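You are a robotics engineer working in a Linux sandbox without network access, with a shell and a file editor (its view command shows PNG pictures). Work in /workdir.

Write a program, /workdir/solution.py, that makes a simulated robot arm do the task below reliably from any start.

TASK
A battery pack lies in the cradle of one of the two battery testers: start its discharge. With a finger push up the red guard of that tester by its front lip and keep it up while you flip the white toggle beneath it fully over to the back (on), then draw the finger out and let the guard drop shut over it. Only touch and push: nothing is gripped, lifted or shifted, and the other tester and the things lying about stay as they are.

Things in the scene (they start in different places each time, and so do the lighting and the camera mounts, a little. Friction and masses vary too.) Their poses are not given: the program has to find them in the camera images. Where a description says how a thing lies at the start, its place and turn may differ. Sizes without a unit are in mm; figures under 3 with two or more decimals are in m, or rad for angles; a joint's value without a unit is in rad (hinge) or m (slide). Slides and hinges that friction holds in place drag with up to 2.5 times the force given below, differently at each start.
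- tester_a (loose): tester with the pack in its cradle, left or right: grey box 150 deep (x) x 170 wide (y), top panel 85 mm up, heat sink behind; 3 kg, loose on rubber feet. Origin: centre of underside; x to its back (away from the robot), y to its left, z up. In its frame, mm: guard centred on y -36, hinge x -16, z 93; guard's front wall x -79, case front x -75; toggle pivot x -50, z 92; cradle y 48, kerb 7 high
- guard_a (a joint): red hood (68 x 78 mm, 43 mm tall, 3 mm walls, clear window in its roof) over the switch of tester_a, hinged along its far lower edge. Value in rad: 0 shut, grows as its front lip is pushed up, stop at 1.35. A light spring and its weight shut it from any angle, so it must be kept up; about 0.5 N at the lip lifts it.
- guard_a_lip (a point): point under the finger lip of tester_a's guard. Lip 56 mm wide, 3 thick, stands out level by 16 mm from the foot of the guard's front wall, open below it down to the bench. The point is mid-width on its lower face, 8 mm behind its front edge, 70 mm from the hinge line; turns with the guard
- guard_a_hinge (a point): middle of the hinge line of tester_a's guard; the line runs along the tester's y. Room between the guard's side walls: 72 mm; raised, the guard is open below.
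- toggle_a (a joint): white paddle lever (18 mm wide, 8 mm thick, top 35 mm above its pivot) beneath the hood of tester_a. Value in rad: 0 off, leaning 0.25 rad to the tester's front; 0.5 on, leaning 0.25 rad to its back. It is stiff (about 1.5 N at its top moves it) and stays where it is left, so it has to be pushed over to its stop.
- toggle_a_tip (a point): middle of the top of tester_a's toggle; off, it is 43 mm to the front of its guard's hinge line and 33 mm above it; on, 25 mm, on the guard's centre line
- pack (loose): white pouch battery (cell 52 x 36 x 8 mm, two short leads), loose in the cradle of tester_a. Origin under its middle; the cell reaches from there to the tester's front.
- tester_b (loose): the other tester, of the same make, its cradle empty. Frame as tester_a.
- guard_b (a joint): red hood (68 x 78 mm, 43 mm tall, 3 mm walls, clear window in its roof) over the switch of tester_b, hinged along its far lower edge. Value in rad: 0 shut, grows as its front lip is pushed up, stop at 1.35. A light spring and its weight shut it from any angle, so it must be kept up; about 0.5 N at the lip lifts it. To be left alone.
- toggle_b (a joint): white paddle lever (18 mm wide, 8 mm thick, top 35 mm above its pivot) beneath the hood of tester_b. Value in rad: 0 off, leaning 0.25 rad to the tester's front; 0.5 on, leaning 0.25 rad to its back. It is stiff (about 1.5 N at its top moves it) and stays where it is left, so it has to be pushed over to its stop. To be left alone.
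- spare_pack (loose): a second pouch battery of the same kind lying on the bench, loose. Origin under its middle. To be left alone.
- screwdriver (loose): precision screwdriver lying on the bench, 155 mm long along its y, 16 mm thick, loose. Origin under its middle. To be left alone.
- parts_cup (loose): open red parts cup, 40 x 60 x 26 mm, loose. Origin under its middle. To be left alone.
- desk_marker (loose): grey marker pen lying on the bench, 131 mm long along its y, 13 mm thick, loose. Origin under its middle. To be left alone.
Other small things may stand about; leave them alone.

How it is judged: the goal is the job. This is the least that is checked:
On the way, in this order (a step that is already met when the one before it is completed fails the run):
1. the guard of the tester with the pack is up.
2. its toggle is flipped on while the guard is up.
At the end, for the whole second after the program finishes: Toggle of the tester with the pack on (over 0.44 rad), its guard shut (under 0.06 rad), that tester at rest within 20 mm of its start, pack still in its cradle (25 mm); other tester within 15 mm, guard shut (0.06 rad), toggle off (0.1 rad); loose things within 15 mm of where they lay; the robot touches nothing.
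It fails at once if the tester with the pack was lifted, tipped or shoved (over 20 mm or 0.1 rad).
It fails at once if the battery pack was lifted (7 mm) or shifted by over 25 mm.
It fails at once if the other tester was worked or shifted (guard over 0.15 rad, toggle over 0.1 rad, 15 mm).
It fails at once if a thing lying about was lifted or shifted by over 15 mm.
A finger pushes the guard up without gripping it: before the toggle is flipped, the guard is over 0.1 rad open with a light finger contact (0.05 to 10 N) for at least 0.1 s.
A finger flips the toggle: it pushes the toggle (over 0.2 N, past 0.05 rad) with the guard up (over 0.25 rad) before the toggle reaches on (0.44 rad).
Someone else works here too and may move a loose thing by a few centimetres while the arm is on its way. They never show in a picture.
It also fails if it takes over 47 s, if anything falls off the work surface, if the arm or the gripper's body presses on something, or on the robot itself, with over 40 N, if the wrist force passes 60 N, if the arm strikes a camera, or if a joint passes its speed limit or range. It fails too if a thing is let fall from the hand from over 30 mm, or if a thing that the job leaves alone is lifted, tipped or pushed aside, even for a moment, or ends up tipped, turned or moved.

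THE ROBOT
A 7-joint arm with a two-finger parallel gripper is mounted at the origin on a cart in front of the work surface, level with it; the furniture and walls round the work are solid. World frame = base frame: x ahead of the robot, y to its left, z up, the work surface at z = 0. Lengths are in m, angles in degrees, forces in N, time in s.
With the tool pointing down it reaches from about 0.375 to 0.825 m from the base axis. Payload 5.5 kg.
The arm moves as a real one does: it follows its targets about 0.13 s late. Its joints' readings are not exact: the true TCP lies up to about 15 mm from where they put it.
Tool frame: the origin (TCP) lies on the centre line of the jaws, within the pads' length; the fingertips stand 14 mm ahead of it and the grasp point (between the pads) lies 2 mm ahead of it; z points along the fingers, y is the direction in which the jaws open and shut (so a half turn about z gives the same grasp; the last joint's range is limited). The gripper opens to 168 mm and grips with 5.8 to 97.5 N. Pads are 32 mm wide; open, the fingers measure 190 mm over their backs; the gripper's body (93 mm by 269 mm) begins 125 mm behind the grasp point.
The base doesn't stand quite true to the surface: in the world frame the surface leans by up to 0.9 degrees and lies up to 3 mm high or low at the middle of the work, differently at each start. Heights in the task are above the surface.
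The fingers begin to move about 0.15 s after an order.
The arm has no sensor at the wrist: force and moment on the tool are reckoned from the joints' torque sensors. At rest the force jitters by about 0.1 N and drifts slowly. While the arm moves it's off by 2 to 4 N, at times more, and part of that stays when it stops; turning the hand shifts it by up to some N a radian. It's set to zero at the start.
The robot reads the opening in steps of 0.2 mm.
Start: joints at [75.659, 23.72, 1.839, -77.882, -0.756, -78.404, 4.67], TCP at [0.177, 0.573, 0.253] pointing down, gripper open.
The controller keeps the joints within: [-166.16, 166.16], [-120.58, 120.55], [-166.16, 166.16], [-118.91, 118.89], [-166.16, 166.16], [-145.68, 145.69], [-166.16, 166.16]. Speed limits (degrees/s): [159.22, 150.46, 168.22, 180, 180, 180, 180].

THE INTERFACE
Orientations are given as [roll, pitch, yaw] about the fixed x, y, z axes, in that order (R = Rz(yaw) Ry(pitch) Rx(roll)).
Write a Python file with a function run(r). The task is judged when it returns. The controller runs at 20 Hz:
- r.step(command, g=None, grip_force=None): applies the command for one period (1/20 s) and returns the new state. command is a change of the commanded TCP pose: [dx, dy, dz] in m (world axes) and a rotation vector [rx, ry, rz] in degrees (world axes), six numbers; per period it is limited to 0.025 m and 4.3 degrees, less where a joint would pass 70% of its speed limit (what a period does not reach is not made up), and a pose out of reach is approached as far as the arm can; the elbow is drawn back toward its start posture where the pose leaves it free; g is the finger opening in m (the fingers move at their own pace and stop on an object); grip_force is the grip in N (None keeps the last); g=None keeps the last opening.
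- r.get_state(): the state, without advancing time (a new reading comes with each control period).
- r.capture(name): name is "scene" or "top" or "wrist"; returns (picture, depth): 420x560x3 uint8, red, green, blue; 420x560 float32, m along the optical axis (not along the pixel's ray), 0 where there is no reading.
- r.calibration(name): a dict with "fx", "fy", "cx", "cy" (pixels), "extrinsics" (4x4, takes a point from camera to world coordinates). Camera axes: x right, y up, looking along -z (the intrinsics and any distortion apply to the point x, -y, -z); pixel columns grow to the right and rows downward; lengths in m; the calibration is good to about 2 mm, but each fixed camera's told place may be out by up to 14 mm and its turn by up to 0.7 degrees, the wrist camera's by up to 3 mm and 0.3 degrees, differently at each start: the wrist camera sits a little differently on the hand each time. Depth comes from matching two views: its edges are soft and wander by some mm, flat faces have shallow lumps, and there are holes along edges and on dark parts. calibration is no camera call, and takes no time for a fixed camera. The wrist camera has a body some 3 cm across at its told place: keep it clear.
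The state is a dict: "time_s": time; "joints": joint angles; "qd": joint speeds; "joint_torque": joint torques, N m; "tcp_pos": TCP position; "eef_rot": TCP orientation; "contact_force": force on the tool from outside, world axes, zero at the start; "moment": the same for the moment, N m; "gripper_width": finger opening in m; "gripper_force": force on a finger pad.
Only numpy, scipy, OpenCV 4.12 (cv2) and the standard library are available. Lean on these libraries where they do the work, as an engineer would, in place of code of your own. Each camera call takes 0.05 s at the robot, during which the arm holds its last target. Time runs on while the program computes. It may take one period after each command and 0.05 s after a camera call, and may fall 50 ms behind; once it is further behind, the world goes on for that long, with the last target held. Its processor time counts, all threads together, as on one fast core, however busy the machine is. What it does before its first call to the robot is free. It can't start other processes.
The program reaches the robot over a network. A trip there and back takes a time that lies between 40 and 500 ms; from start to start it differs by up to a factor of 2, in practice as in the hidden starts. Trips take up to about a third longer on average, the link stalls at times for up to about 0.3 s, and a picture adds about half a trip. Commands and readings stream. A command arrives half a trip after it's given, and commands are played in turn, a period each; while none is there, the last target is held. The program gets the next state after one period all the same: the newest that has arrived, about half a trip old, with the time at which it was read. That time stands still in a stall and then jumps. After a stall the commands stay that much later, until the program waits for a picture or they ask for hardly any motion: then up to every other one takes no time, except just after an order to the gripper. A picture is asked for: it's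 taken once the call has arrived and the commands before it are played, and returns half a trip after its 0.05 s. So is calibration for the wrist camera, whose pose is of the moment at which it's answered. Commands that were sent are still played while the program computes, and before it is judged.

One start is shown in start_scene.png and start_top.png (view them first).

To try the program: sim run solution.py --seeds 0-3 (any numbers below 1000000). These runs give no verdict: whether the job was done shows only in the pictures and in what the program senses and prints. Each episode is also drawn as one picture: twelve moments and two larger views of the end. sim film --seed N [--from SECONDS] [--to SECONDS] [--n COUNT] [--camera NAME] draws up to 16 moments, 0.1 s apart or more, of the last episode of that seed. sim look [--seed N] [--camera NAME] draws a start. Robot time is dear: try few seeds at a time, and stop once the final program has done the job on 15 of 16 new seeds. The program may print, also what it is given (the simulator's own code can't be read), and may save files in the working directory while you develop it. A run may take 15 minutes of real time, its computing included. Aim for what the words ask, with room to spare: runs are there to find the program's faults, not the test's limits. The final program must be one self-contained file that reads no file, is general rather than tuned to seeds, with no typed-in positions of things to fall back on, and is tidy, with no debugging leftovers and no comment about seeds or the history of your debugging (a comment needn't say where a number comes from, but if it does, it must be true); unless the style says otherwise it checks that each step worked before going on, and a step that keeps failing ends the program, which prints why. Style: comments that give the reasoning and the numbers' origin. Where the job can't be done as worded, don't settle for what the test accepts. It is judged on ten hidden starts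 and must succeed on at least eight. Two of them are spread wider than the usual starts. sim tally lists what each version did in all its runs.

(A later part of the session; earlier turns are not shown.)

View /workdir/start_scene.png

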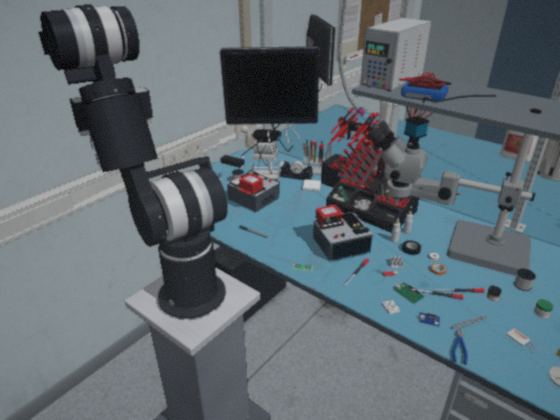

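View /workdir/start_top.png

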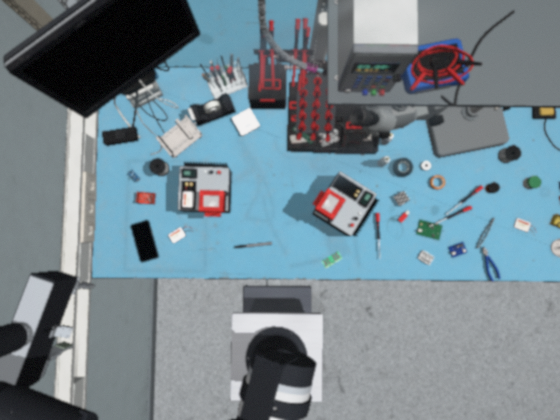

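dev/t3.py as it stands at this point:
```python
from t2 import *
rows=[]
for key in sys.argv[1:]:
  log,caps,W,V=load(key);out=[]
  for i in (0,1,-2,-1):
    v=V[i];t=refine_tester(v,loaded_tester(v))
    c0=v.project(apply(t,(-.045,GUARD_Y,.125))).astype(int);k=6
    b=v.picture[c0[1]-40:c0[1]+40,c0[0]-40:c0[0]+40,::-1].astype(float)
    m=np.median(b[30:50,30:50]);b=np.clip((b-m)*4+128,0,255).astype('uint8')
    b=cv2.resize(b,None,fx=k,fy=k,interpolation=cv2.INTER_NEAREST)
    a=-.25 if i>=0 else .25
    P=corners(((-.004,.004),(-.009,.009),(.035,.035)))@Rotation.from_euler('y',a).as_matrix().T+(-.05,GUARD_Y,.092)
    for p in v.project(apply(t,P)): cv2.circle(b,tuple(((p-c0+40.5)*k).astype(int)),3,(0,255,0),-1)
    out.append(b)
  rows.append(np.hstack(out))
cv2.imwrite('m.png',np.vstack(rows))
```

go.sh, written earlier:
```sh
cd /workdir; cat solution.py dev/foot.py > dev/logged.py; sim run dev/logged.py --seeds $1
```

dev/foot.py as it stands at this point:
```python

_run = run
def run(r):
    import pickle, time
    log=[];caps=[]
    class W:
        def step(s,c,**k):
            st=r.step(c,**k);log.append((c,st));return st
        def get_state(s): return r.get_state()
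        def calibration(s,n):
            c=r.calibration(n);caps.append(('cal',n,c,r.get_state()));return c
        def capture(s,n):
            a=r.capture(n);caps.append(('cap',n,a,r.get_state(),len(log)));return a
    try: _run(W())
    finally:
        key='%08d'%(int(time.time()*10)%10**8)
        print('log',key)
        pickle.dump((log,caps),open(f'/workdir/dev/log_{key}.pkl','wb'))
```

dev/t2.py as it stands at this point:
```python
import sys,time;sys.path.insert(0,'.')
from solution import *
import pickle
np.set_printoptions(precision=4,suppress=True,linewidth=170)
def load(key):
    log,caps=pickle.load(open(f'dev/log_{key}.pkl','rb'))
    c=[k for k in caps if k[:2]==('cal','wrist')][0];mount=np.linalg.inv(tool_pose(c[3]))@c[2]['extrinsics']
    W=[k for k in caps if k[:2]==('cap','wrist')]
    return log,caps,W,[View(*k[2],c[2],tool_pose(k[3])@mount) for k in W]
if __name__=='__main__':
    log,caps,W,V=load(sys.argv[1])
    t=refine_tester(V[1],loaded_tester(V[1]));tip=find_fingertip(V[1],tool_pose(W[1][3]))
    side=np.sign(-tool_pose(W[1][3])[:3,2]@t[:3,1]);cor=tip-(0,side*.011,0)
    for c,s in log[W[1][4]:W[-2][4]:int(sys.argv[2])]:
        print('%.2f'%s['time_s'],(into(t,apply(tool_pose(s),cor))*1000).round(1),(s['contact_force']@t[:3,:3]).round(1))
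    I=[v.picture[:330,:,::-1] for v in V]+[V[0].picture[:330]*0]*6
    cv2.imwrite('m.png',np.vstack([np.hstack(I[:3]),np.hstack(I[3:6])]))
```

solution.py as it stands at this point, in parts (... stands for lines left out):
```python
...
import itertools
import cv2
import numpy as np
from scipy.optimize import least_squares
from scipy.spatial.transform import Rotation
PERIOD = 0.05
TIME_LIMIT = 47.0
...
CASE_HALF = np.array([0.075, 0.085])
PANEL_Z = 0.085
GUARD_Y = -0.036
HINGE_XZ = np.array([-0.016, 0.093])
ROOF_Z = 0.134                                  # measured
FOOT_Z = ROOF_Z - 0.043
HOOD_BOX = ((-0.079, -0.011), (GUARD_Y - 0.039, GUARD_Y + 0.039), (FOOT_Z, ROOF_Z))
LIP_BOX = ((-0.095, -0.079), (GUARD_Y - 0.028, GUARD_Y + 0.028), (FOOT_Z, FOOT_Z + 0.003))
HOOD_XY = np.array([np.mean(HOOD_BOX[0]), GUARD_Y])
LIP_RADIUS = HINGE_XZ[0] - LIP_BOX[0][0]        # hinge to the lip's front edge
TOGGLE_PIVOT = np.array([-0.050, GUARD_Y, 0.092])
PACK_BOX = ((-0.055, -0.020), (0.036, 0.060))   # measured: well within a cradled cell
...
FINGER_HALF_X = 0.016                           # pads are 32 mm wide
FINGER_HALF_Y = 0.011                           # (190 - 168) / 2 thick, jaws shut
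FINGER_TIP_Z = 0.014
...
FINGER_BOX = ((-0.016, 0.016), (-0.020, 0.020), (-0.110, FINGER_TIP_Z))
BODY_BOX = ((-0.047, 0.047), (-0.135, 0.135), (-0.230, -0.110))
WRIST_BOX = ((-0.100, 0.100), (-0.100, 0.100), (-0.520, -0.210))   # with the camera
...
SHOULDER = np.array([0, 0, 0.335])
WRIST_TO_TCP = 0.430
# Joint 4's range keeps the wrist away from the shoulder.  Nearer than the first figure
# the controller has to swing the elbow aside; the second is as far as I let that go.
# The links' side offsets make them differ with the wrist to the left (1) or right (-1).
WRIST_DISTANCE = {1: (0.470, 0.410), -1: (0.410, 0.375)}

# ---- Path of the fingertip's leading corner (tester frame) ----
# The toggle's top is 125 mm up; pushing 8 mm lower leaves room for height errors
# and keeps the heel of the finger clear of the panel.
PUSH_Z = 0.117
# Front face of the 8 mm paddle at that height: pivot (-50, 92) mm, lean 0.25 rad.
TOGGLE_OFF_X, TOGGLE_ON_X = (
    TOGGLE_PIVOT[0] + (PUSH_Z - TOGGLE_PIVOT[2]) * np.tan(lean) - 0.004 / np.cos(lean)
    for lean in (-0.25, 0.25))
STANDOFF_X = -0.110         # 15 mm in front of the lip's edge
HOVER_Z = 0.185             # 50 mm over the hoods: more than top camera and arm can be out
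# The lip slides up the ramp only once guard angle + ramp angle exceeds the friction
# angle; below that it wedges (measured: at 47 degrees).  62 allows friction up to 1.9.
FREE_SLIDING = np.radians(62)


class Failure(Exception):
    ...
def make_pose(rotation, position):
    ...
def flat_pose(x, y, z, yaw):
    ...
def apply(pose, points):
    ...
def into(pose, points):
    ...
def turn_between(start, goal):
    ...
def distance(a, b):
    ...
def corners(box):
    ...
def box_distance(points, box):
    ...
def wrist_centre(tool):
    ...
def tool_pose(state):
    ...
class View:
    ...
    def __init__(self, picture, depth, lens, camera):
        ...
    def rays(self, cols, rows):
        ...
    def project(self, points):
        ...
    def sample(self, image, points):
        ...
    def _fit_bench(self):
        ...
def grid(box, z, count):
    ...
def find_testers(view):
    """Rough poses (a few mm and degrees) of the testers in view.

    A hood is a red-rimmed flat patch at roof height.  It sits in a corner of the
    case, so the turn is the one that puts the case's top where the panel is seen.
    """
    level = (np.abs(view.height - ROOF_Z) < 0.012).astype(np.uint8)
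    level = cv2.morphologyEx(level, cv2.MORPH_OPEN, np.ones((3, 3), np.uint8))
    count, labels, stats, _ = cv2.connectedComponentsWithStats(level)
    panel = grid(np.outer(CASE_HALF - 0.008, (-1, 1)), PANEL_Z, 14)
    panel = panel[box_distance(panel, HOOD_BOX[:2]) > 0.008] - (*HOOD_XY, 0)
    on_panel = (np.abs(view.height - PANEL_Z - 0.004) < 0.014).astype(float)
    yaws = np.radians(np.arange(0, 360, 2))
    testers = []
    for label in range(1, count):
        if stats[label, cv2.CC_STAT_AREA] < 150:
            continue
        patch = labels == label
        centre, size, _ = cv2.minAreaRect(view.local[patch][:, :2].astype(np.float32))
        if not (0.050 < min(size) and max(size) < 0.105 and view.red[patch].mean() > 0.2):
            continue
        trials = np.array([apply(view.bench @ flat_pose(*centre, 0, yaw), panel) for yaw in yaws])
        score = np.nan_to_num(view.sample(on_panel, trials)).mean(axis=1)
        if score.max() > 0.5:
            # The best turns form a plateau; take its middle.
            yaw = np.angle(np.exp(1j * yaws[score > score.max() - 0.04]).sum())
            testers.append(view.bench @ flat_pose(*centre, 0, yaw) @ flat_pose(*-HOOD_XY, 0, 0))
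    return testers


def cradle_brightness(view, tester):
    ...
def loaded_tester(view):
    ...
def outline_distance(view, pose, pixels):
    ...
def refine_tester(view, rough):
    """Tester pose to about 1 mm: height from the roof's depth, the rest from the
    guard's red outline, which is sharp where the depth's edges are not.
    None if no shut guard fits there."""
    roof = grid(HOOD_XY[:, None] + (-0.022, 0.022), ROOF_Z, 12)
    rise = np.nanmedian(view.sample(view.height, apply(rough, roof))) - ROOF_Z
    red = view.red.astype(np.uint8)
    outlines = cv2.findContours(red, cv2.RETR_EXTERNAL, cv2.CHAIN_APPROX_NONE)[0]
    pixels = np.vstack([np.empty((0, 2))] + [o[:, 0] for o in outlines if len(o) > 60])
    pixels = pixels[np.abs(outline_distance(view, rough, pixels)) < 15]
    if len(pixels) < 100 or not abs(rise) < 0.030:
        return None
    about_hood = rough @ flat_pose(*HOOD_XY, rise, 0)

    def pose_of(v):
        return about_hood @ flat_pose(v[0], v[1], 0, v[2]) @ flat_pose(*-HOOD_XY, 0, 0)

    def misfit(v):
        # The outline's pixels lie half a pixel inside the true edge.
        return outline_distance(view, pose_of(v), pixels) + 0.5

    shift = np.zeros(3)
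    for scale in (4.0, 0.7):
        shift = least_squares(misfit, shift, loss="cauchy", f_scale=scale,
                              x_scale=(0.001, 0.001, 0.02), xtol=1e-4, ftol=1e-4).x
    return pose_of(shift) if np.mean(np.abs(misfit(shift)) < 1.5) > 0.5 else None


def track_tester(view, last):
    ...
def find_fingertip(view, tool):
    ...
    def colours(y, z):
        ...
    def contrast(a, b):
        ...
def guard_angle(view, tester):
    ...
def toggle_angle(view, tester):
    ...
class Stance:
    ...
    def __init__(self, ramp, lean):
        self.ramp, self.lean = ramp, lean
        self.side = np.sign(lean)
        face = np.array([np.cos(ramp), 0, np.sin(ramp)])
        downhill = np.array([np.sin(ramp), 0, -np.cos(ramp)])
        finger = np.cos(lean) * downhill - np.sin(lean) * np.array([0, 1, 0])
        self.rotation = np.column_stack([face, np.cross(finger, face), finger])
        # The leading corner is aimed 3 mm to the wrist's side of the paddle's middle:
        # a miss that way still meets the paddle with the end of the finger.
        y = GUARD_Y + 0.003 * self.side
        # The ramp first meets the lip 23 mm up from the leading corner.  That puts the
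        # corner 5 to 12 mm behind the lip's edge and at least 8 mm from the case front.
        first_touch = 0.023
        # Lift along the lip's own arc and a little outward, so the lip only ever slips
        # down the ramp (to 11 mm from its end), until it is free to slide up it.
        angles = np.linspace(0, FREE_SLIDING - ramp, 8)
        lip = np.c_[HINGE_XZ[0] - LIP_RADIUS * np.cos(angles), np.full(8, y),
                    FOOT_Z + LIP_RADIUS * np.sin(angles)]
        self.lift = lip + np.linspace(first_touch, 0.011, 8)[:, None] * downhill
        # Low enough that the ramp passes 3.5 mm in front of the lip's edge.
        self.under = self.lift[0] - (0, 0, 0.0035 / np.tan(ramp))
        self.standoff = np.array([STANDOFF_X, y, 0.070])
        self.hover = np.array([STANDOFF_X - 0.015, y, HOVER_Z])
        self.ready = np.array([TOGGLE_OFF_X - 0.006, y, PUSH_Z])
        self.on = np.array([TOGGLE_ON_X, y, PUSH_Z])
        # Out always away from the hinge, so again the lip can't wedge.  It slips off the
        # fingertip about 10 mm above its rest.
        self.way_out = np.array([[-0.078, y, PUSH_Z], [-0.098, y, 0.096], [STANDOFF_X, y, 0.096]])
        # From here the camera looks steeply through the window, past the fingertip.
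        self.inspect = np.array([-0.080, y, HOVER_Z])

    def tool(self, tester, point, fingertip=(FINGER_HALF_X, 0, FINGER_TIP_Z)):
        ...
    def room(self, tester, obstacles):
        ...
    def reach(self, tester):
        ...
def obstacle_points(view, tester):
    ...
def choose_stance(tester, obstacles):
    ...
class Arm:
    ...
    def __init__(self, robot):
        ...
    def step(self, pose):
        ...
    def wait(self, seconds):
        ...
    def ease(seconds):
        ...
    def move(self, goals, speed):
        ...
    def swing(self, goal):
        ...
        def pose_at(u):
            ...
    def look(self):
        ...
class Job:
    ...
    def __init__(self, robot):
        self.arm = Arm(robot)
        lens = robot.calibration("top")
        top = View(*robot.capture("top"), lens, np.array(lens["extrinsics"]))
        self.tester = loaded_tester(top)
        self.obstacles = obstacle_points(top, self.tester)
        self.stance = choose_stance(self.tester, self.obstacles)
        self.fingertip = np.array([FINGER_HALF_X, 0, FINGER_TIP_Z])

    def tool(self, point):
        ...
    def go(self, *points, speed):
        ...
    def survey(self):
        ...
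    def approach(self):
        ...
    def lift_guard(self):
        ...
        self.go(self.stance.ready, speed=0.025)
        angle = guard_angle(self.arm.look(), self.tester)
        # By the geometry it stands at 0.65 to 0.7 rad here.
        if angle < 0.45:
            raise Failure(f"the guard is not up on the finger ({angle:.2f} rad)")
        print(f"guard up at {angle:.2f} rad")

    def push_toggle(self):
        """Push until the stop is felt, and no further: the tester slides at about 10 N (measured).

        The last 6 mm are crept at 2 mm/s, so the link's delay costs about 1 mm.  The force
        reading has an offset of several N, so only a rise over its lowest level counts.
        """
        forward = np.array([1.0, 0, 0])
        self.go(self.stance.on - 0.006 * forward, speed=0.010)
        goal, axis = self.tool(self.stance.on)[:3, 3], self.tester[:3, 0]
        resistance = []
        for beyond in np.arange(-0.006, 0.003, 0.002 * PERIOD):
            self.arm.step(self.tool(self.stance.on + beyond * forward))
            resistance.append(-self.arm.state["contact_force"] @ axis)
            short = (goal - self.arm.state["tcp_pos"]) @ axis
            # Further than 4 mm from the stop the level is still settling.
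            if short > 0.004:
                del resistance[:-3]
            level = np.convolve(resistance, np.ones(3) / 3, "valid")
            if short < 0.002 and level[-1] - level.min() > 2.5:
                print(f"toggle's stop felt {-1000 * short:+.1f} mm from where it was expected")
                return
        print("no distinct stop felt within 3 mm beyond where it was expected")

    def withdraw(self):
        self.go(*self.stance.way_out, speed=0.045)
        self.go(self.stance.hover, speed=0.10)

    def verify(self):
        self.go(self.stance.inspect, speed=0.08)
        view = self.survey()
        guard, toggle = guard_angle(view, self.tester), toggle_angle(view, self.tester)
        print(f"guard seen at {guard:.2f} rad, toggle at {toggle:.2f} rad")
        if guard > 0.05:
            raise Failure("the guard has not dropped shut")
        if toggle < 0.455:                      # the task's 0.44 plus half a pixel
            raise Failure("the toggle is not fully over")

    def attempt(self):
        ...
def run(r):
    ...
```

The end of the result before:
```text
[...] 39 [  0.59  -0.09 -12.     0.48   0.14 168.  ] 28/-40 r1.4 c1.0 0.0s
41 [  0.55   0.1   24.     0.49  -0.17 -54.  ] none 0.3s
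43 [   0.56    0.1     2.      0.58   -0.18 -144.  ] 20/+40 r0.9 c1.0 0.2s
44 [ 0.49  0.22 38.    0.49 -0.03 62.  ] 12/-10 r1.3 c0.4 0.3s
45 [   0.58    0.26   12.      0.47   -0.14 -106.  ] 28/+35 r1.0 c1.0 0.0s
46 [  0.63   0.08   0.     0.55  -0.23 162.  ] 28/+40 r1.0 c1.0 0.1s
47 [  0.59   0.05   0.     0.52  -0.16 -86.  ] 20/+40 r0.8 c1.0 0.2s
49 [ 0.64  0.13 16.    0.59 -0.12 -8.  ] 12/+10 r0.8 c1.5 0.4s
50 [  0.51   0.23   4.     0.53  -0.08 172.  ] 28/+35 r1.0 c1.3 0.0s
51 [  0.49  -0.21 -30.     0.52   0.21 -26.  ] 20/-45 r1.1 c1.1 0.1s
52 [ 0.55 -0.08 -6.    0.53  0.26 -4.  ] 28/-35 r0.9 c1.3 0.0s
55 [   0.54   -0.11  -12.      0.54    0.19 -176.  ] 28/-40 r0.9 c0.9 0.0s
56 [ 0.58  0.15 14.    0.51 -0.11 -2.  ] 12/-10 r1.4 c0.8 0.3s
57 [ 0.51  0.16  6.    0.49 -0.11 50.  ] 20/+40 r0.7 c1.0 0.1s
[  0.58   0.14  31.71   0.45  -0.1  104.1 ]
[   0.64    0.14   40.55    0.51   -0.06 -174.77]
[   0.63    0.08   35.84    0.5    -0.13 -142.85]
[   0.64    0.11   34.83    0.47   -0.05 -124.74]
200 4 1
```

```bash
cd /workdir; cat >> dev/foot.py <<'E'

_survey=Job.survey
def _s(self):
    old=self.tester;v=_survey(self);t=self.tester
    print('  t=%.1f'%self.arm.state['time_s'],'tester',t[:3,3].round(3),'%.1f'%np.degrees(np.arctan2(t[1,0],t[0,0])),'moved',(into(old,t[:3,3])*1000).round(1),'%.1f'%np.degrees(turn_between(old,t)[2]),'stance',np.degrees([self.stance.ramp,self.stance.lean]).round(),'tip',(self.fingertip*1000).round(1),'q3,4',self.arm.state['joints'][2:4].round(0))
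    return v
Job.survey=_s
E
bash dev/go.sh 1,8,27,44
```

```text
seed 1: ran (21.73 s, 0.99 s of it while the program computed)
  peaks (forces smoothed over 0.04 s; joint_speed as a share of its limit): {'wrist_N': 6.62, 'joint_speed': 0.27}
  printed:
      t=5.4 tester [ 0.563 -0.181 -0.003] 24.1 moved [  7.  -15.8  -0.4] 0.1 stance [ 32. -10.] tip [16.  0. 14.] q3,4 [ -9. -99.]
      t=7.7 tester [ 0.562 -0.179 -0.002] 24.3 moved [0.2 2.3 0.4] 0.2 stance [ 32. -10.] tip [16.  0. 14.] q3,4 [   0. -103.]
    guard up at 0.65 rad
    toggle's stop felt -0.5 mm from where it was expected
      t=20.1 tester [ 0.562 -0.18  -0.003] 24.2 moved [-0.4 -1.2 -0.4] -0.1 stance [ 32. -10.] tip [13.6 -2.2 12.8] q3,4 [  5. -98.]
    guard seen at 0.01 rad, toggle at 0.48 rad
    done: discharge started
    log 92193102
seed 8: ran (20.82 s, 1.07 s of it while the program computed)
  peaks (forces smoothed over 0.04 s; joint_speed as a share of its limit): {'wrist_N': 12.11, 'joint_speed': 0.21}
  printed:
      t=3.7 tester [ 0.546  0.227 -0.002] 30.0 moved [ 0.  15.3 -4.7] 0.0 stance [ 16. -10.] tip [16.  0. 14.] q3,4 [ -22. -109.]
      t=5.9 tester [ 0.546  0.228 -0.002] 30.1 moved [ 0.3  0.4 -0.2] 0.1 stance [ 16. -10.] tip [16.  0. 14.] q3,4 [ -18. -116.]
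    guard up at 0.72 rad
    toggle's stop felt +0.2 mm from where it was expected
      t=19.4 tester [ 0.546  0.227 -0.001] 30.3 moved [ 0.5 -0.7  1.3] 0.2 stance [ 16. -10.] tip [14.6 -0.6 10.8] q3,4 [ -13. -107.]
    guard seen at 0.01 rad, toggle at 0.48 rad
    done: discharge started
    log 92193101
seed 27: ran (22.75 s, 0.89 s of it while the program computed)
  peaks (forces smoothed over 0.04 s; joint_speed as a share of its limit): {'wrist_N': 7.75, 'joint_speed': 0.29}
  printed:
      t=5.3 tester [ 0.526 -0.238 -0.002] -34.1 moved [-11.2   5.8  -5.9] -1.1 stance [ 20. -40.] tip [16.  0. 14.] q3,4 [ -26. -111.]
      t=7.4 tester [ 0.527 -0.237 -0.003] -34.2 moved [ 0.4  2.1 -1. ] -0.1 stance [ 20. -40.] tip [16.  0. 14.] q3,4 [ -22. -116.]
    guard up at 0.71 rad
    no distinct stop felt within 3 mm beyond where it was expected
      t=21.3 tester [ 0.529 -0.24  -0.002] -33.3 moved [ 3.3 -2.4  1.4] 0.9 stance [ 20. -40.] tip [15.6  2.4 12.8] q3,4 [ -17. -110.]
    guard seen at 0.01 rad, toggle at 0.48 rad
    done: discharge started
    log 92193081
seed 44: ran (19.74 s, 1.29 s of it while the program computed)
  peaks (forces smoothed over 0.04 s; joint_speed as a share of its limit): {'wrist_N': 11.83, 'joint_speed': 0.22}
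  printed:
      t=3.6 tester [ 0.471  0.227 -0.005] 44.5 moved [-11.6  16.8   5.7] 0.5 stance [ 16. -10.] tip [16.  0. 14.] q3,4 [ -23. -112.]
      t=5.9 tester [ 0.471  0.228 -0.005] 44.5 moved [1.  0.9 0.2] 0.0 stance [ 16. -10.] tip [16.  0. 14.] q3,4 [ -24. -118.]
    guard up at 0.73 rad
    toggle's stop felt -0.6 mm from where it was expected
      t=18.2 tester [ 0.473  0.227 -0.004] 44.4 moved [ 0.3 -2.2  1.1] -0.1 stance [ 16. -10.] tip [14.6 -1.8  9.5] q3,4 [ -25. -108.]
    guard seen at 0.01 rad, toggle at 0.48 rad
    done: discharge started
    log 92193102
seed 1 drawn, picture: /workdir/pics/film_7_1.png
seed 8 drawn, picture: /workdir/pics/film_7_8.png
seed 27 drawn, picture: /workdir/pics/film_7_27.png
seed 44 drawn, picture: /workdir/pics/film_7_44.png
4 run
```

```bash
cd /workdir; ls dev/log_*; sed -i "s/key='%08d'%(int(time.time()\*10)%10\*\*8)/key='%08d'%(int(time.time()*1000)%10**8)/" dev/foot.py; python3 dev/t2.py 92193081 3; cp m.png m1.png;  python3 dev/t2.py 92193101 3; python3 dev/t3.py 92193081 92193101 92193102
```

View /workdir/m.png

View /workdir/pics/film_7_44.png

```text
dev/log_92179961.pkl
dev/log_92189324.pkl
dev/log_92193081.pkl
dev/log_92193101.pkl
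dev/log_92193102.pkl
6.05 [-112.4  -39.1   72.9] [ 0.5  3.9 -1.1]
6.20 [-112.5  -38.9   72.9] [ 0.7  3.3 -1.4]
6.36 [-111.3  -37.8   70.9] [ 0.   4.2 -1.2]
6.51 [-105.1  -38.    66.1] [ 0.1  2.7 -1.2]
6.66 [-96.9 -38.5  60.9] [-0.8  3.8 -1.5]
6.81 [-91.3 -38.6  56.9] [ 0.1  3.  -2.2]
6.96 [-89.4 -38.8  56.2] [ 1.1  3.1 -1.8]
7.11 [-88.3 -39.2  57. ] [ 0.8  4.2 -2.1]
7.26 [-88.  -39.2  61. ] [ 0.3  3.4 -3.1]
7.41 [-88.3 -39.4  67.8] [-1.4  2.6 -0.8]
7.56 [-88.4 -38.9  75. ] [-0.2  4.  -1.3]
7.71 [-88.2 -38.7  82.9] [-1.   4.9 -1.8]
7.86 [-87.2 -38.7  91.4] [-0.4  3.8 -1.8]
8.02 [-85.3 -38.8 100.5] [-0.6  3.7 -1.3]
8.14 [-83.3 -38.8 107.5] [-0.3  2.9 -2.3]
8.31 [-79.9 -38.8 116.3] [-0.7  3.7 -1.8]
8.47 [-76.5 -38.9 123.4] [ 0.   4.5 -1.3]
8.61 [-74.2 -39.4 128.3] [-0.5  3.6 -1.6]
8.76 [-71.8 -40.9 132.9] [ 0.4  4.5 -1.5]
8.91 [-69.2 -39.2 135.8] [ 0.4  4.2 -1.8]
9.07 [-67.7 -37.2 137. ] [ 0.3  2.7 -1.7]
9.20 [-67.3 -37.5 136.9] [-0.6  3.4 -1.2]
9.36 [-66.3 -39.2 134.9] [-0.5  4.   0.3]
9.51 [-67.  -39.2 127.8] [-1.6  5.2 -1.1]
9.66 [-67.2 -39.  121.1] [-1.6  4.4 -0.3]
9.80 [-67.1 -38.8 117.5] [-1.5  3.1  0.6]
9.96 [-66.9 -38.8 116.7] [-1.1  3.7  0.4]
Traceback (most recent call last):
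  File "/workdir/dev/t2.py", line 12, in <module>
    t=refine_tester(V[1],loaded_tester(V[1]));tip=find_fingertip(V[1],tool_pose(W[1][3]))
                         ~~~~~~~~~~~~~^^^^^^
  File "/workdir/solution.py", line 225, in loaded_tester
    raise Failure(f"of {len(testers)} testers seen, none clearly holds the pack")
solution.Failure: of 0 testers seen, none clearly holds the pack
Traceback (most recent call last):
  File "/workdir/dev/t3.py", line 6, in <module>
    v=V[i];t=refine_tester(v,loaded_tester(v))
                             ~~~~~~~~~~~~~^^^
  File "/workdir/solution.py", line 225, in loaded_tester
    raise Failure(f"of {len(testers)} testers seen, none clearly holds the pack")
solution.Failure: of 0 testers seen, none clearly holds the pack
```

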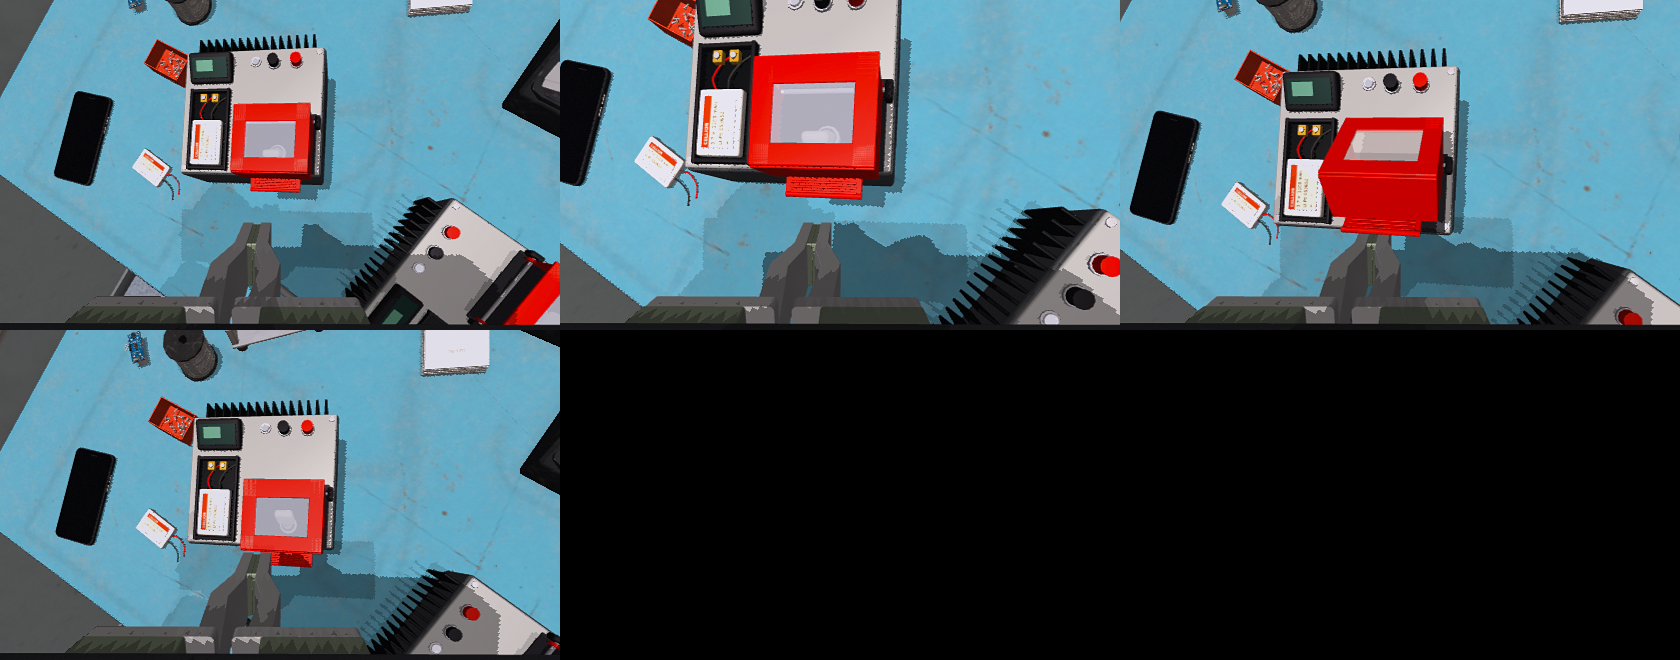

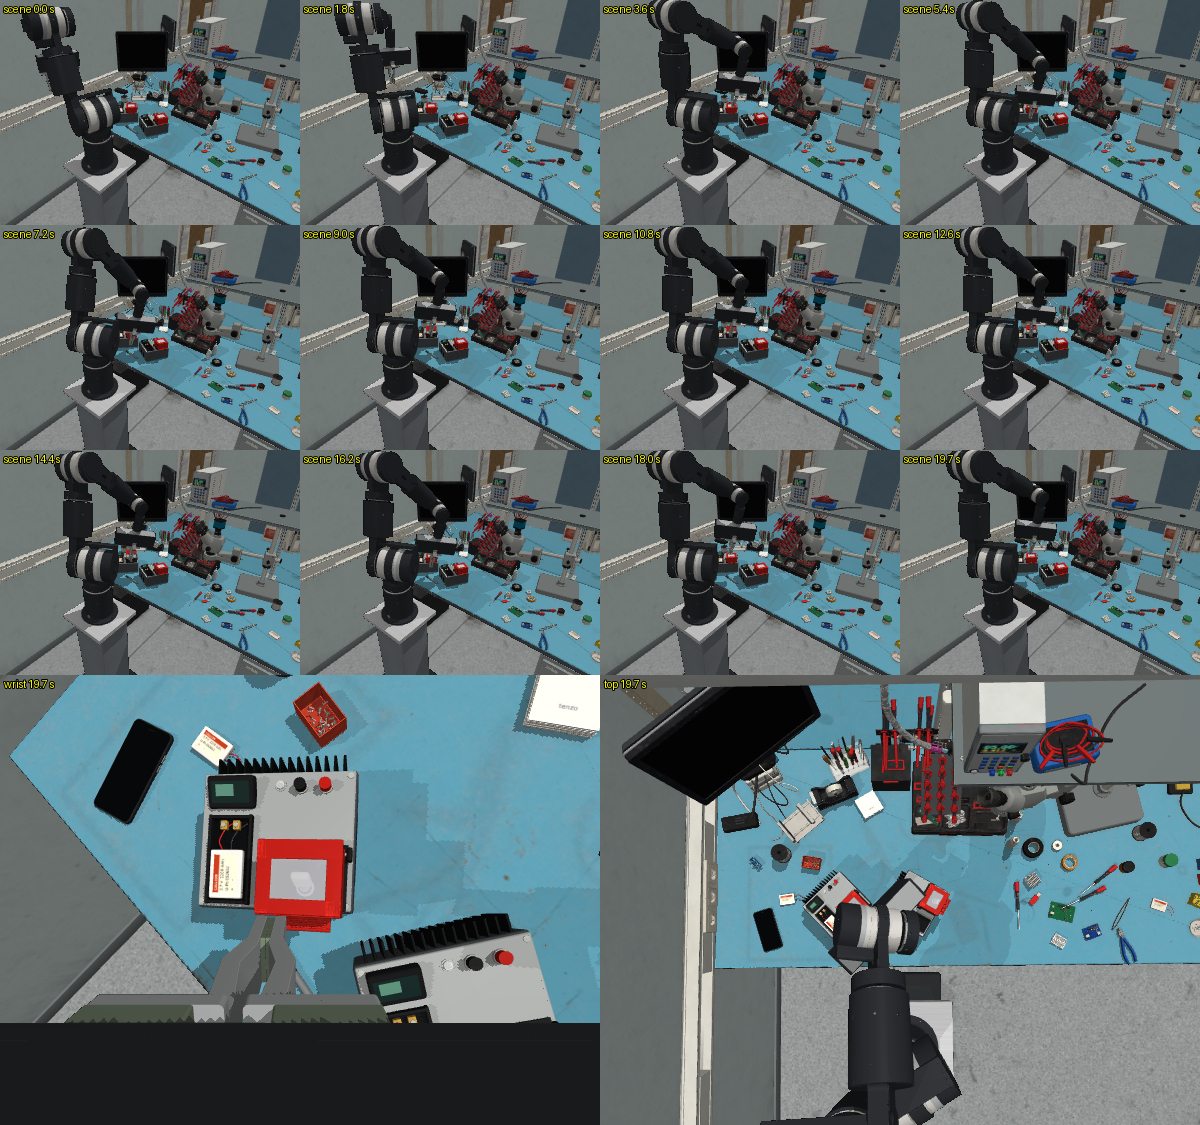

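```bash
cd /workdir; python3 - <<'E'
s=open('dev/t2.py').read()
s=s.replace("t=refine_tester(V[1],loaded_tester(V[1]));","t=track_tester(V[1],first(caps,V));").replace("W[-2][4]","W[-1][4]")
s=s.replace("if __name__","""def first(caps,V):
    lens=[k for k in caps if k[:2]==('cal','top')][0][2];top=View(*[k for k in caps if k[:2]==('cap','top')][0][2],lens,lens['extrinsics'])
    return track_tester(V[0],loaded_tester(top))
if __name__""")
open('dev/t2.py','w').write(s)
E
python3 dev/t2.py 92193101 3 | tail -n +28 | head -50; python3 dev/t2.py 92193081 3 | head -85
cat > dev/t9.py <<'E'
from t2 import *
for key in sys.argv[1:]:
  log,caps,W,V=load(key)
  for v in V:
    level=cv2.morphologyEx((np.abs(v.height-ROOF_Z)<.012).astype('uint8'),cv2.MORPH_OPEN,np.ones((3,3),'uint8'))
    n,l,st,_=cv2.connectedComponentsWithStats(level)
    print(key,[(st[i,4],np.round(cv2.minAreaRect(v.local[l==i][:,:2].astype('f4'))[1],3),v.red[l==i].mean().round(2)) for i in range(1,n) if st[i,4]>150],len(find_testers(v)))
E
python3 dev/t9.py 92193081 92193101
```

View /workdir/m.png

```text
10.53 [-66.8 -38.5 116. ] [-0.8  3.9 -0.9]
10.69 [-66.7 -38.7 116.6] [-0.5  4.  -0.5]
10.84 [-66.5 -38.6 116.7] [-0.9  2.7  0. ]
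10.98 [-66.4 -38.4 116.5] [-1.   2.7  0.1]
11.02 [-66.3 -38.3 116.4] [-0.7  3.1  0.3]
11.28 [-62.3 -38.8 118.4] [-0.4  5.1 -1.2]
11.44 [-61.7 -39.2 117.8] [-1.3  5.1 -1.7]
11.59 [-59.6 -39.4 117.4] [-5.   3.8  0.7]
11.73 [-57.4 -39.5 117.5] [-4.2  4.1  1.9]
11.88 [-55.4 -39.7 117.8] [-4.8  4.3  2.1]
12.04 [-54.  -39.7 117.8] [-4.9  4.   2.1]
12.19 [-53.7 -39.7 117.7] [-5.1  3.6  1.8]
12.33 [-53.5 -39.7 117.5] [-4.8  3.5  2.5]
12.49 [-53.4 -39.7 117.2] [-4.7  2.5  2.6]
12.65 [-53.3 -39.6 117. ] [-4.8  2.   2.9]
12.78 [-53.  -39.4 117. ] [-3.8  1.5  0.8]
12.93 [-52.2 -39.4 117.6] [-2.9  3.2 -3.7]
13.10 [-51.5 -39.5 118.2] [-2.9  3.8 -4.1]
13.24 [-51.2 -39.5 118.2] [-2.9  3.8 -2.7]
13.39 [-51.2 -39.5 118.1] [-3.3  3.9 -1.5]
13.53 [-51.1 -39.5 118. ] [-3.2  3.9 -0.8]
13.69 [-50.7 -39.6 118. ] [-3.1  4.5  0. ]
13.83 [-50.5 -39.5 117.9] [-3.   4.8  0.5]
13.99 [-50.2 -39.6 117.9] [-2.8  4.9  0.5]
14.14 [-49.9 -39.6 117.9] [-2.9  4.9  0.8]
14.29 [-49.7 -39.6 117.9] [-2.9  4.7  1.2]
14.44 [-49.3 -39.6 117.9] [-2.6  4.5  1.1]
14.57 [-49.1 -39.6 117.9] [-2.5  4.6  1.2]
14.73 [-48.8 -39.6 117.8] [-2.5  4.1  1.3]
14.88 [-48.5 -39.6 117.8] [-2.5  4.3  0.6]
15.04 [-48.2 -39.6 117.8] [-2.5  4.2  0.9]
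15.19 [-47.9 -39.6 117.8] [-2.8  4.3  1.3]
15.33 [-47.7 -39.6 117.8] [-3.8  4.3  1.8]
15.49 [-47.6 -39.5 117.8] [-5.1  4.1  2.7]
15.63 [-47.5 -39.5 117.7] [-6.5  4.3  3.7]
15.78 [-47.3 -39.6 117.7] [-8.5  4.2  4.9]
15.94 [-47.3 -39.5 117.6] [-6.9  3.7  6.1]
16.09 [-48.1 -39.7 117.7] [ 0.4  3.5 -2.2]
16.23 [-52.2 -39.2 117.6] [-0.3  3.1 -1.4]
16.39 [-59.8 -37.6 117.6] [ 0.4  5.1 -1.4]
16.55 [-70.  -39.1 117.8] [ 1.1  3.9 -1.6]
16.68 [-77.9 -39.8 116.9] [ 0.1  2.8 -0.7]
16.83 [-85.2 -39.5 110.7] [-0.9  3.3 -2. ]
16.99 [-92.1 -39.6 103.9] [-0.7  3.5 -1.6]
17.14 [-98.8 -39.7  98.2] [ 1.7  4.9 -0.9]
17.30 [-106.9  -41.3   94.9] [ 0.3  3.6 -2.4]
17.43 [-109.9  -41.4   95.7] [ 0.3  3.6 -1.8]
17.59 [-109.5  -40.5   98. ] [ 0.1  4.1 -2.4]
17.73 [-114.1  -38.8  105.2] [-0.3  4.7 -4. ]
17.89 [-115.5  -39.4  126.6] [ 0.7  3.9 -2.2]
7.58 [-110.6  -44.3   70.1] [-3.5 -1.5 -0.6]
7.74 [-110.6  -44.3   70.1] [-3.8 -1.7 -0.7]
7.78 [-110.6  -44.2   70.1] [-4.1 -1.6 -1. ]
8.06 [-106.9  -43.1   67.7] [-3.2 -2.3 -0.2]
8.20 [-101.4  -43.4   65.9] [-4.  -2.1 -1.7]
8.35 [-93.4 -40.6  62.5] [-1.5 -2.9 -1.4]
8.48 [-88.9 -38.8  59.9] [-1.2 -3.4 -1.2]
8.65 [-87.8 -38.5  59.5] [-2.6 -3.4 -1.4]
8.81 [-86.7 -38.1  61. ] [-2.2 -3.3 -2.2]
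8.95 [-86.4 -38.1  66.5] [-3.1 -3.2 -2.6]
9.10 [-86.7 -38.9  74.3] [-3.  -1.8 -1.5]
9.24 [-86.8 -39.   82. ] [-3.3 -2.  -0.6]
9.41 [-86.  -38.9  91.7] [-2.1 -2.2 -1.2]
9.55 [-84.4 -38.9 100.1] [-2.8 -2.  -1.4]
9.70 [-82.2 -38.9 108.7] [-3.2 -1.9 -0.8]
9.85 [-79.5 -38.9 116.6] [-3.4 -2.6 -2.2]
10.00 [-76.5 -38.8 123.3] [-4.2 -2.3 -3.3]
10.15 [-73.8 -38.9 128.5] [-3.  -2.1 -2.1]
10.30 [-71.9 -39.  131.9] [-2.7 -2.4 -2. ]
10.46 [-71.2 -39.6 133.3] [-4.2 -2.4 -2. ]
10.60 [-71.2 -39.  133.3] [-4.2 -3.5 -1.7]
10.74 [-70.2 -37.4 130.5] [-5.3 -1.5 -1.4]
10.91 [-67.6 -38.5 123.2] [-4.  -2.  -0.5]
11.05 [-66.4 -39.2 118.6] [-3.6 -1.7 -0. ]
11.20 [-66.5 -39.1 117. ] [-4.  -1.4 -0.4]
11.78 [-66.6 -38.8 116.3] [-3.7 -2.3 -0.7]
11.94 [-66.4 -38.7 116.5] [-3.6 -2.4 -1.2]
12.09 [-66.  -38.3 116.8] [-3.2 -2.4 -0.9]
12.25 [-65.4 -37.7 116.8] [-4.7 -3.  -0.8]
12.39 [-62.7 -38.3 117.6] [-5.2 -2.4 -0.7]
12.53 [-60.7 -38.6 118.1] [-8.4 -2.8 -1.4]
12.70 [-58.2 -38.5 118.7] [-9.5 -1.8  1.2]
12.82 [-56.5 -38.6 119. ] [-9.2 -1.2  2.3]
13.00 [-54.7 -38.6 118.9] [-8.2 -1.4  3.4]
13.13 [-54.2 -38.5 118.6] [-8.4 -1.6  3.5]
13.28 [-54.  -38.6 118. ] [-8.1 -1.4  3.1]
13.44 [-53.7 -38.6 117.4] [-8.2 -1.8  4.3]
13.58 [-53.7 -38.7 117.1] [-8.3 -1.7  3.9]
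13.74 [-53.3 -38.7 117.1] [-8.4 -1.5  3.6]
13.88 [-52.8 -38.6 117.2] [-7.9 -0.9  2.6]
14.04 [-52.3 -38.7 117.3] [-7.3 -0.3  2.1]
14.19 [-51.9 -38.7 117.4] [-7.6 -0.2  2.3]
14.34 [-51.5 -38.8 117.4] [-7.2  0.1  2. ]
14.48 [-51.1 -38.8 117.5] [-7.   0.3  1.3]
14.63 [-50.6 -38.9 117.5] [-7.   1.   0.7]
14.79 [-50.2 -38.9 117.6] [-7.4  1.5  0.7]
14.94 [-49.8 -38.9 117.6] [-7.4  1.4  0.1]
15.08 [-49.4 -38.9 117.6] [-7.6  1.1  0.1]
15.23 [-49.1 -39.  117.6] [-7.7  1.1 -0.3]
15.39 [-48.6 -39.  117.7] [-7.9  1.  -0.9]
15.55 [-48.3 -39.  117.7] [-7.9  0.8 -1. ]
15.69 [-47.9 -39.1 117.7] [-7.9  0.9 -0.8]
15.85 [-47.5 -39.  117.7] [-7.9  0.9 -1.3]
16.00 [-47.1 -39.1 117.7] [-7.8  0.1 -1.3]
16.14 [-46.8 -39.3 117.7] [-8.1 -0.3 -1.3]
16.29 [-46.5 -39.4 117.7] [-8.2 -1.  -1.1]
16.43 [-46.2 -39.5 117.7] [-8.7 -1.9 -1.1]
16.58 [-45.8 -39.5 117.7] [-9.4 -1.9 -1.2]
16.75 [-45.5 -39.6 117.7] [-9.  -2.1 -0.6]
16.88 [-45.1 -39.7 117.7] [-9.2 -2.1 -0.5]
17.05 [-44.8 -39.7 117.7] [-8.9 -2.1 -0.2]
17.19 [-44.5 -39.8 117.7] [-9.3 -2.1  0.6]
17.34 [-44.2 -39.9 117.7] [-9.  -1.6  0.6]
17.49 [-43.9 -39.8 117.7] [-8.4 -2.1  0.6]
17.64 [-43.5 -39.9 117.7] [-8.8 -2.4  0.3]
17.79 [-43.4 -40.  117.7] [-8.1 -2.3 -0. ]
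17.94 [-45.1 -40.  117.5] [-3.2 -2.  -1.8]
18.07 [-50.1 -38.9 117.6] [-1.9 -2.3 -1.7]
18.23 [-58.2 -37.2 117.8] [-1.7 -1.4 -1.6]
18.40 [-67.  -39.  117.5] [-1.8 -1.9 -1.1]
18.55 [-75.5 -39.6 116.8] [-3.  -1.5 -0.4]
18.68 [-83.9 -38.9 113.7] [-2.7 -1.5 -0.1]
18.85 [-90.4 -39.  106. ] [-2.7 -1.9 -1.7]
18.98 [-96.3 -39.   99.1] [-3.  -3.  -1.9]
19.15 [-103.3  -40.5   95.5] [-3.  -1.2 -1.6]
19.29 [-107.5  -42.8   94.2] [-3.  -1.9 -1.6]
19.44 [-109.9  -40.9   95.1] [-3.  -2.4 -2.9]
19.57 [-110.4  -38.8  100.5] [-3.2 -1.7 -2.5]
19.74 [-115.5  -37.8  116.9] [-3.1 -1.5 -2.7]
19.89 [-117.6  -38.4  139.1] [-2.9 -2.2 -1.3]
20.04 [-120.8  -38.3  160.9] [-2.2 -1.8 -1.5]
20.19 [-123.3  -38.6  178.3] [-3.4 -2.   0.1]
20.34 [-124.   -39.   185.8] [-3.  -2.1 -1.5]
20.49 [-118.5  -41.5  186.7] [-3.8 -2.3 -1. ]
20.64 [-102.7  -39.8  186.6] [-2.7 -1.4 -1.7]
92193081 [(np.int32(161), array([0.098, 0.03 ]), np.float64(0.53)), (np.int32(2512), array([0.214, 0.522]), np.float64(0.0)), (np.int32(5267), array([0.087, 0.073]), np.float64(0.69)), (np.int32(164), array([0.134, 0.038]), np.float64(0.0)), (np.int32(1716), array([0.081, 0.093]), np.float64(0.74))] 1
92193081 [(np.int32(192), array([0.192, 0.031]), np.float64(0.61)), (np.int32(9854), array([0.096, 0.078]), np.float64(0.72)), (np.int32(2177), array([0.093, 0.103]), np.float64(0.79)), (np.int32(859), array([0.023, 0.039]), np.float64(0.0)), (np.int32(609), array([0.033, 0.011]), np.float64(0.0)), (np.int32(885), array([0.016, 0.004]), np.float64(0.0))] 0
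92193081 [(np.int32(501), array([0.325, 0.118]), np.float64(0.0)), (np.int32(5700), array([0.098, 0.09 ]), np.float64(0.84)), (np.int32(613), array([0.174, 0.114]), np.float64(0.0)), (np.int32(2038), array([0.082, 0.101]), np.float64(0.76))] 1
92193081 [(np.int32(163), array([0.114, 0.091]), np.float64(0.0)), (np.int32(2554), array([0.246, 0.498]), np.float64(0.0)), (np.int32(5780), array([0.087, 0.071]), np.float64(0.68)), (np.int32(1780), array([0.079, 0.094]), np.float64(0.74))] 1
92193101 [(np.int32(5298), array([0.073, 0.081]), np.float64(0.66)), (np.int32(1752), array([0.032, 0.068]), np.float64(0.82))] 1
92193101 [(np.int32(14745), array([0.075, 0.084]), np.float64(0.67)), (np.int32(717), array([0.028, 0.014]), np.float64(0.0)), (np.int32(361), array([0.013, 0.019]), np.float64(0.0))] 1
92193101 [(np.int32(2898), array([0.03 , 0.087]), np.float64(0.6)), (np.int32(2457), array([0.024, 0.083]), np.float64(0.99))] 0
92193101 [(np.int32(5731), array([0.073, 0.081]), np.float64(0.65))] 1
```

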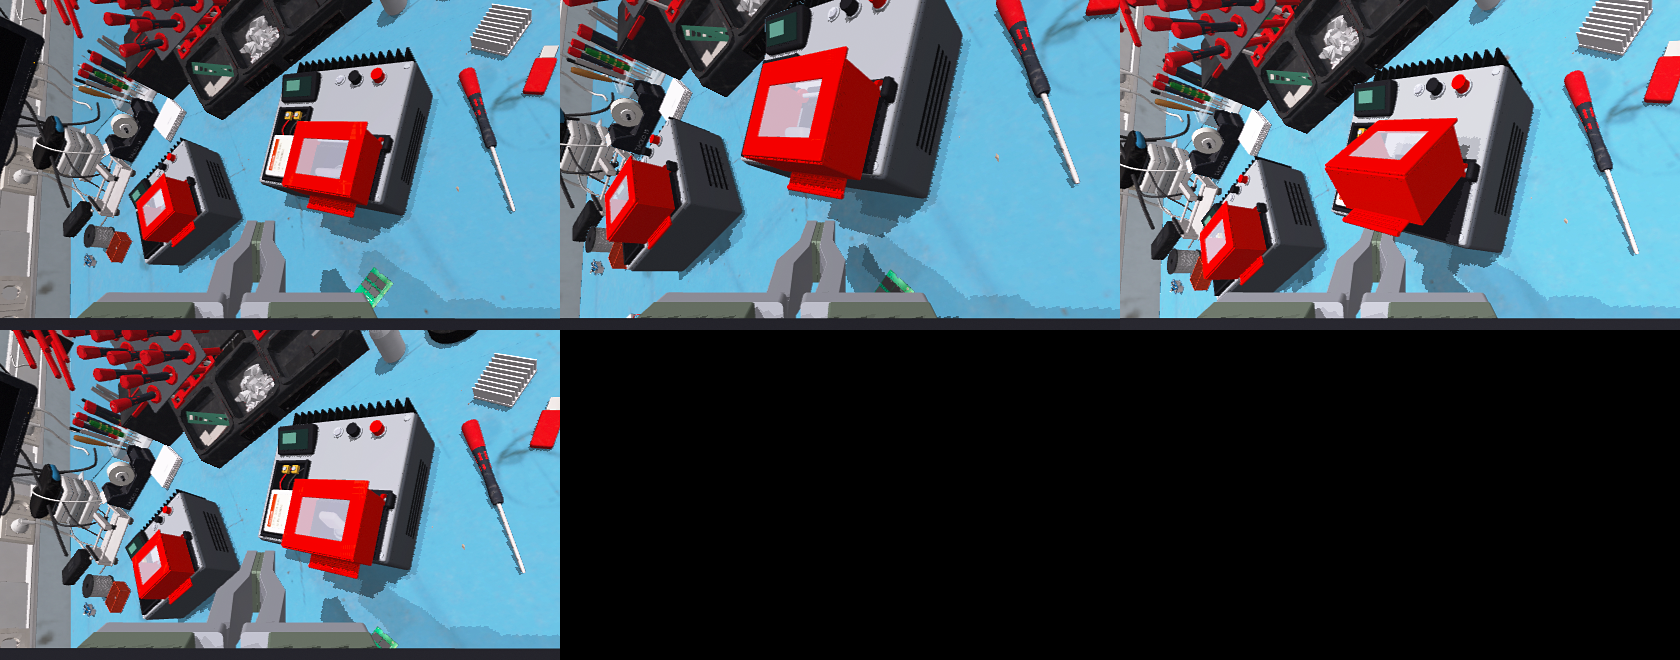

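```bash
cd /workdir; python3 - <<'E'
s=open('solution.py').read()
def rep(a,b):
    global s
    assert s.count(a)==1,a
    s=s.replace(a,b)
def between(a,b,new):
    global s
    i=s.index(a);j=s.index(b,i) if b else len(s)
    s=s[:i]+new+s[j:]
between("# The toggle's top is 125","STANDOFF_X =",'''# The tester slides at 6 to 10 N (measured), not much more than a stiff toggle needs.  So
# the push rises as it goes: the lever grows, and friction helps turn the forward-leaning
# paddle.  It ends 7 mm under the paddle's top, which leaves room for height errors.
OFF_Z, ON_Z = 0.115, 0.120
# Front face of the 8 mm paddle at those heights, leaning 0.25 rad either way.
OFF_X, ON_X = (TOGGLE_PIVOT[0] + (z - TOGGLE_PIVOT[2]) * np.tan(lean) - 0.004 / np.cos(lean)
               for z, lean in ((OFF_Z, -0.25), (ON_Z, 0.25)))
''')
rep('''        self.ready = np.array([TOGGLE_OFF_X - 0.006, y, PUSH_Z])
        self.on = np.array([TOGGLE_ON_X, y, PUSH_Z])''','''        self.ready = np.array([OFF_X - 0.006, y, OFF_Z - 0.001])
        self.off = np.array([OFF_X, y, OFF_Z])
        self.on = np.array([ON_X, y, ON_Z])''')
rep("[[-0.078, y, PUSH_Z]","[[-0.078, y, ON_Z - 0.003]")
rep("self.inspect = np.array([-0.080, y, HOVER_Z])","self.inspect = np.array([-0.100, y, HOVER_Z])")
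rep("np.abs(view.height - ROOF_Z) < 0.012","np.abs(view.height - ROOF_Z) < 0.008")
rep("max(size) < 0.105","max(size) < 0.115")
rep('''    on_panel = (np.abs(view.height - PANEL_Z - 0.004) < 0.014).astype(float)
''','''    # For a turn: panel seen at its height.  Against: something lower.  Hidden: no vote.
    above = view.height - PANEL_Z
    vote = (np.abs(above - 0.004) < 0.014).astype(float) - (above < -0.020)
''')
rep("view.sample(on_panel, trials)","view.sample(vote, trials)")
rep("score.max() > 0.5:","score.max() > 0.25:")
rep("score > score.max() - 0.04]","score > score.max() - 0.05]")
rep("pixels)) < 15]","pixels)) < 25]")
between("    def push_toggle","    def withdraw",'''    def push_toggle(self):
        """Push until the stop is felt, and no further, so as not to shift the tester.

        The last 4 mm are crept at 2 mm/s, so the link's delay costs about 1 mm.  The force
        reading has an offset of several N, so only a rise over its lowest level counts.
        A tester that slides easily hides the stop; then the overtravel ends the push.
        """
        forward = np.array([1.0, 0, 0])
        self.go(self.stance.off, self.stance.on - (0.004, 0, 0.001), speed=0.007)
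        goal, axis = self.tool(self.stance.on)[:3, 3], self.tester[:3, 0]
        resistance = []
        # Under load the arm falls up to 1.5 mm short of its target (measured).
        for ahead in np.arange(-0.004, self.overtravel + 0.0015, 0.002 * PERIOD):
            self.arm.step(self.tool(self.stance.on + ahead * forward + (0, 0, min(0, ahead) / 4)))
            beyond = (self.arm.state["tcp_pos"] - goal) @ axis
            resistance.append(-self.arm.state["contact_force"] @ axis)
            if beyond < -0.004:                 # readings from before the creep
                del resistance[:-3]
            level = np.convolve(resistance, np.ones(3) / 3, "valid")
            if len(resistance) > 3 and beyond > -0.002 and level[-1] - level.min() > 2.0:
                print(f"toggle's stop felt {1000 * beyond:+.1f} mm from where it was expected")
                return
            if beyond > self.overtravel:
                break
        print("toggle pushed to the end of its travel; no distinct stop felt")

''')
rep('''        self.fingertip = np.array([FINGER_HALF_X, 0, FINGER_TIP_Z])
''','''        self.fingertip = np.array([FINGER_HALF_X, 0, FINGER_TIP_Z])
        self.overtravel = 0.0012                # measured: how far off the stop's place can be
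''')
rep('''        if toggle < 0.455:                      # the task's 0.44 plus half a pixel
''','''        # Measured: a toggle at its stop reads 0.48 to 0.50, so this errs on the safe side.
        if toggle < 0.45:
            self.overtravel += 0.002
''')
open('solution.py','w').write(s)
E
cat > dev/t9.py <<'E'
from t2 import *
for key in sys.argv[1:]:
  log,caps,W,V=load(key);t0=first(caps,V)
  for i in (0,1,-1):
    v=V[i];t=track_tester(v,t0);o=[]
    t2=track_tester(v,t@flat_pose(.035,-.03,0,.2))
    r=[k for k in find_testers(v) if distance(k,t)<.09][0]
    try: a=toggle_angle(v,t)
    except Failure: a=np.nan
    print(key,i,'rough',(into(t,r[:3,3])*1000).round(1),np.degrees(turn_between(t,r)[2]).round(1),'refit',round(distance(t,t2)*1000,2),'tog %.3f'%a,(find_fingertip(v,tool_pose(W[i][3]))*1000).round(1))
E
OPENBLAS_NUM_THREADS=1 python3 dev/t9.py 92193081 92193101 92179961; OPENBLAS_NUM_THREADS=1 python3 dev/t1.py 2>&1 | head -0
```

```text
92193081 0 rough [ 2.8 -2.6  0.8] -3.9 refit 0.0 tog -0.018 [15.7  2.4 12.5]
92193081 1 rough [ 5.8 -4.1  0.8] -7.8 refit 0.0 tog -0.018 [15.6  2.4 12.8]
92193081 -1 rough [ 2.3 -1.8  1. ] -2.7 refit 0.0 tog 0.485 [15.6  2.4 12.8]
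92193101 0 rough [ 1.4 -0.7  0.3] -2.0 refit 0.0 tog -0.020 [14.7 -0.6 10.5]
92193101 1 rough [0.5 1.1 0.5] 0.6 refit 0.0 tog -0.028 [14.6 -0.6 10.8]
92193101 -1 rough [0.3 0.  0.6] -1.3 refit 0.0 tog 0.482 [14.6 -0.6 16.2]
92179961 0 rough [-1.7  1.  -0.3] 3.4 refit 0.0 tog -0.023 [13.1  0.4 12.8]
92179961 1 rough [-2.4  1.9 -0.2] 6.4 refit 0.0 tog -0.023 [13.   0.4 13. ]
92179961 -1 rough [-0.9  1.3 -0.6] 3.0 refit 0.0 tog 0.502 [13.1  0.4 12.8]
```

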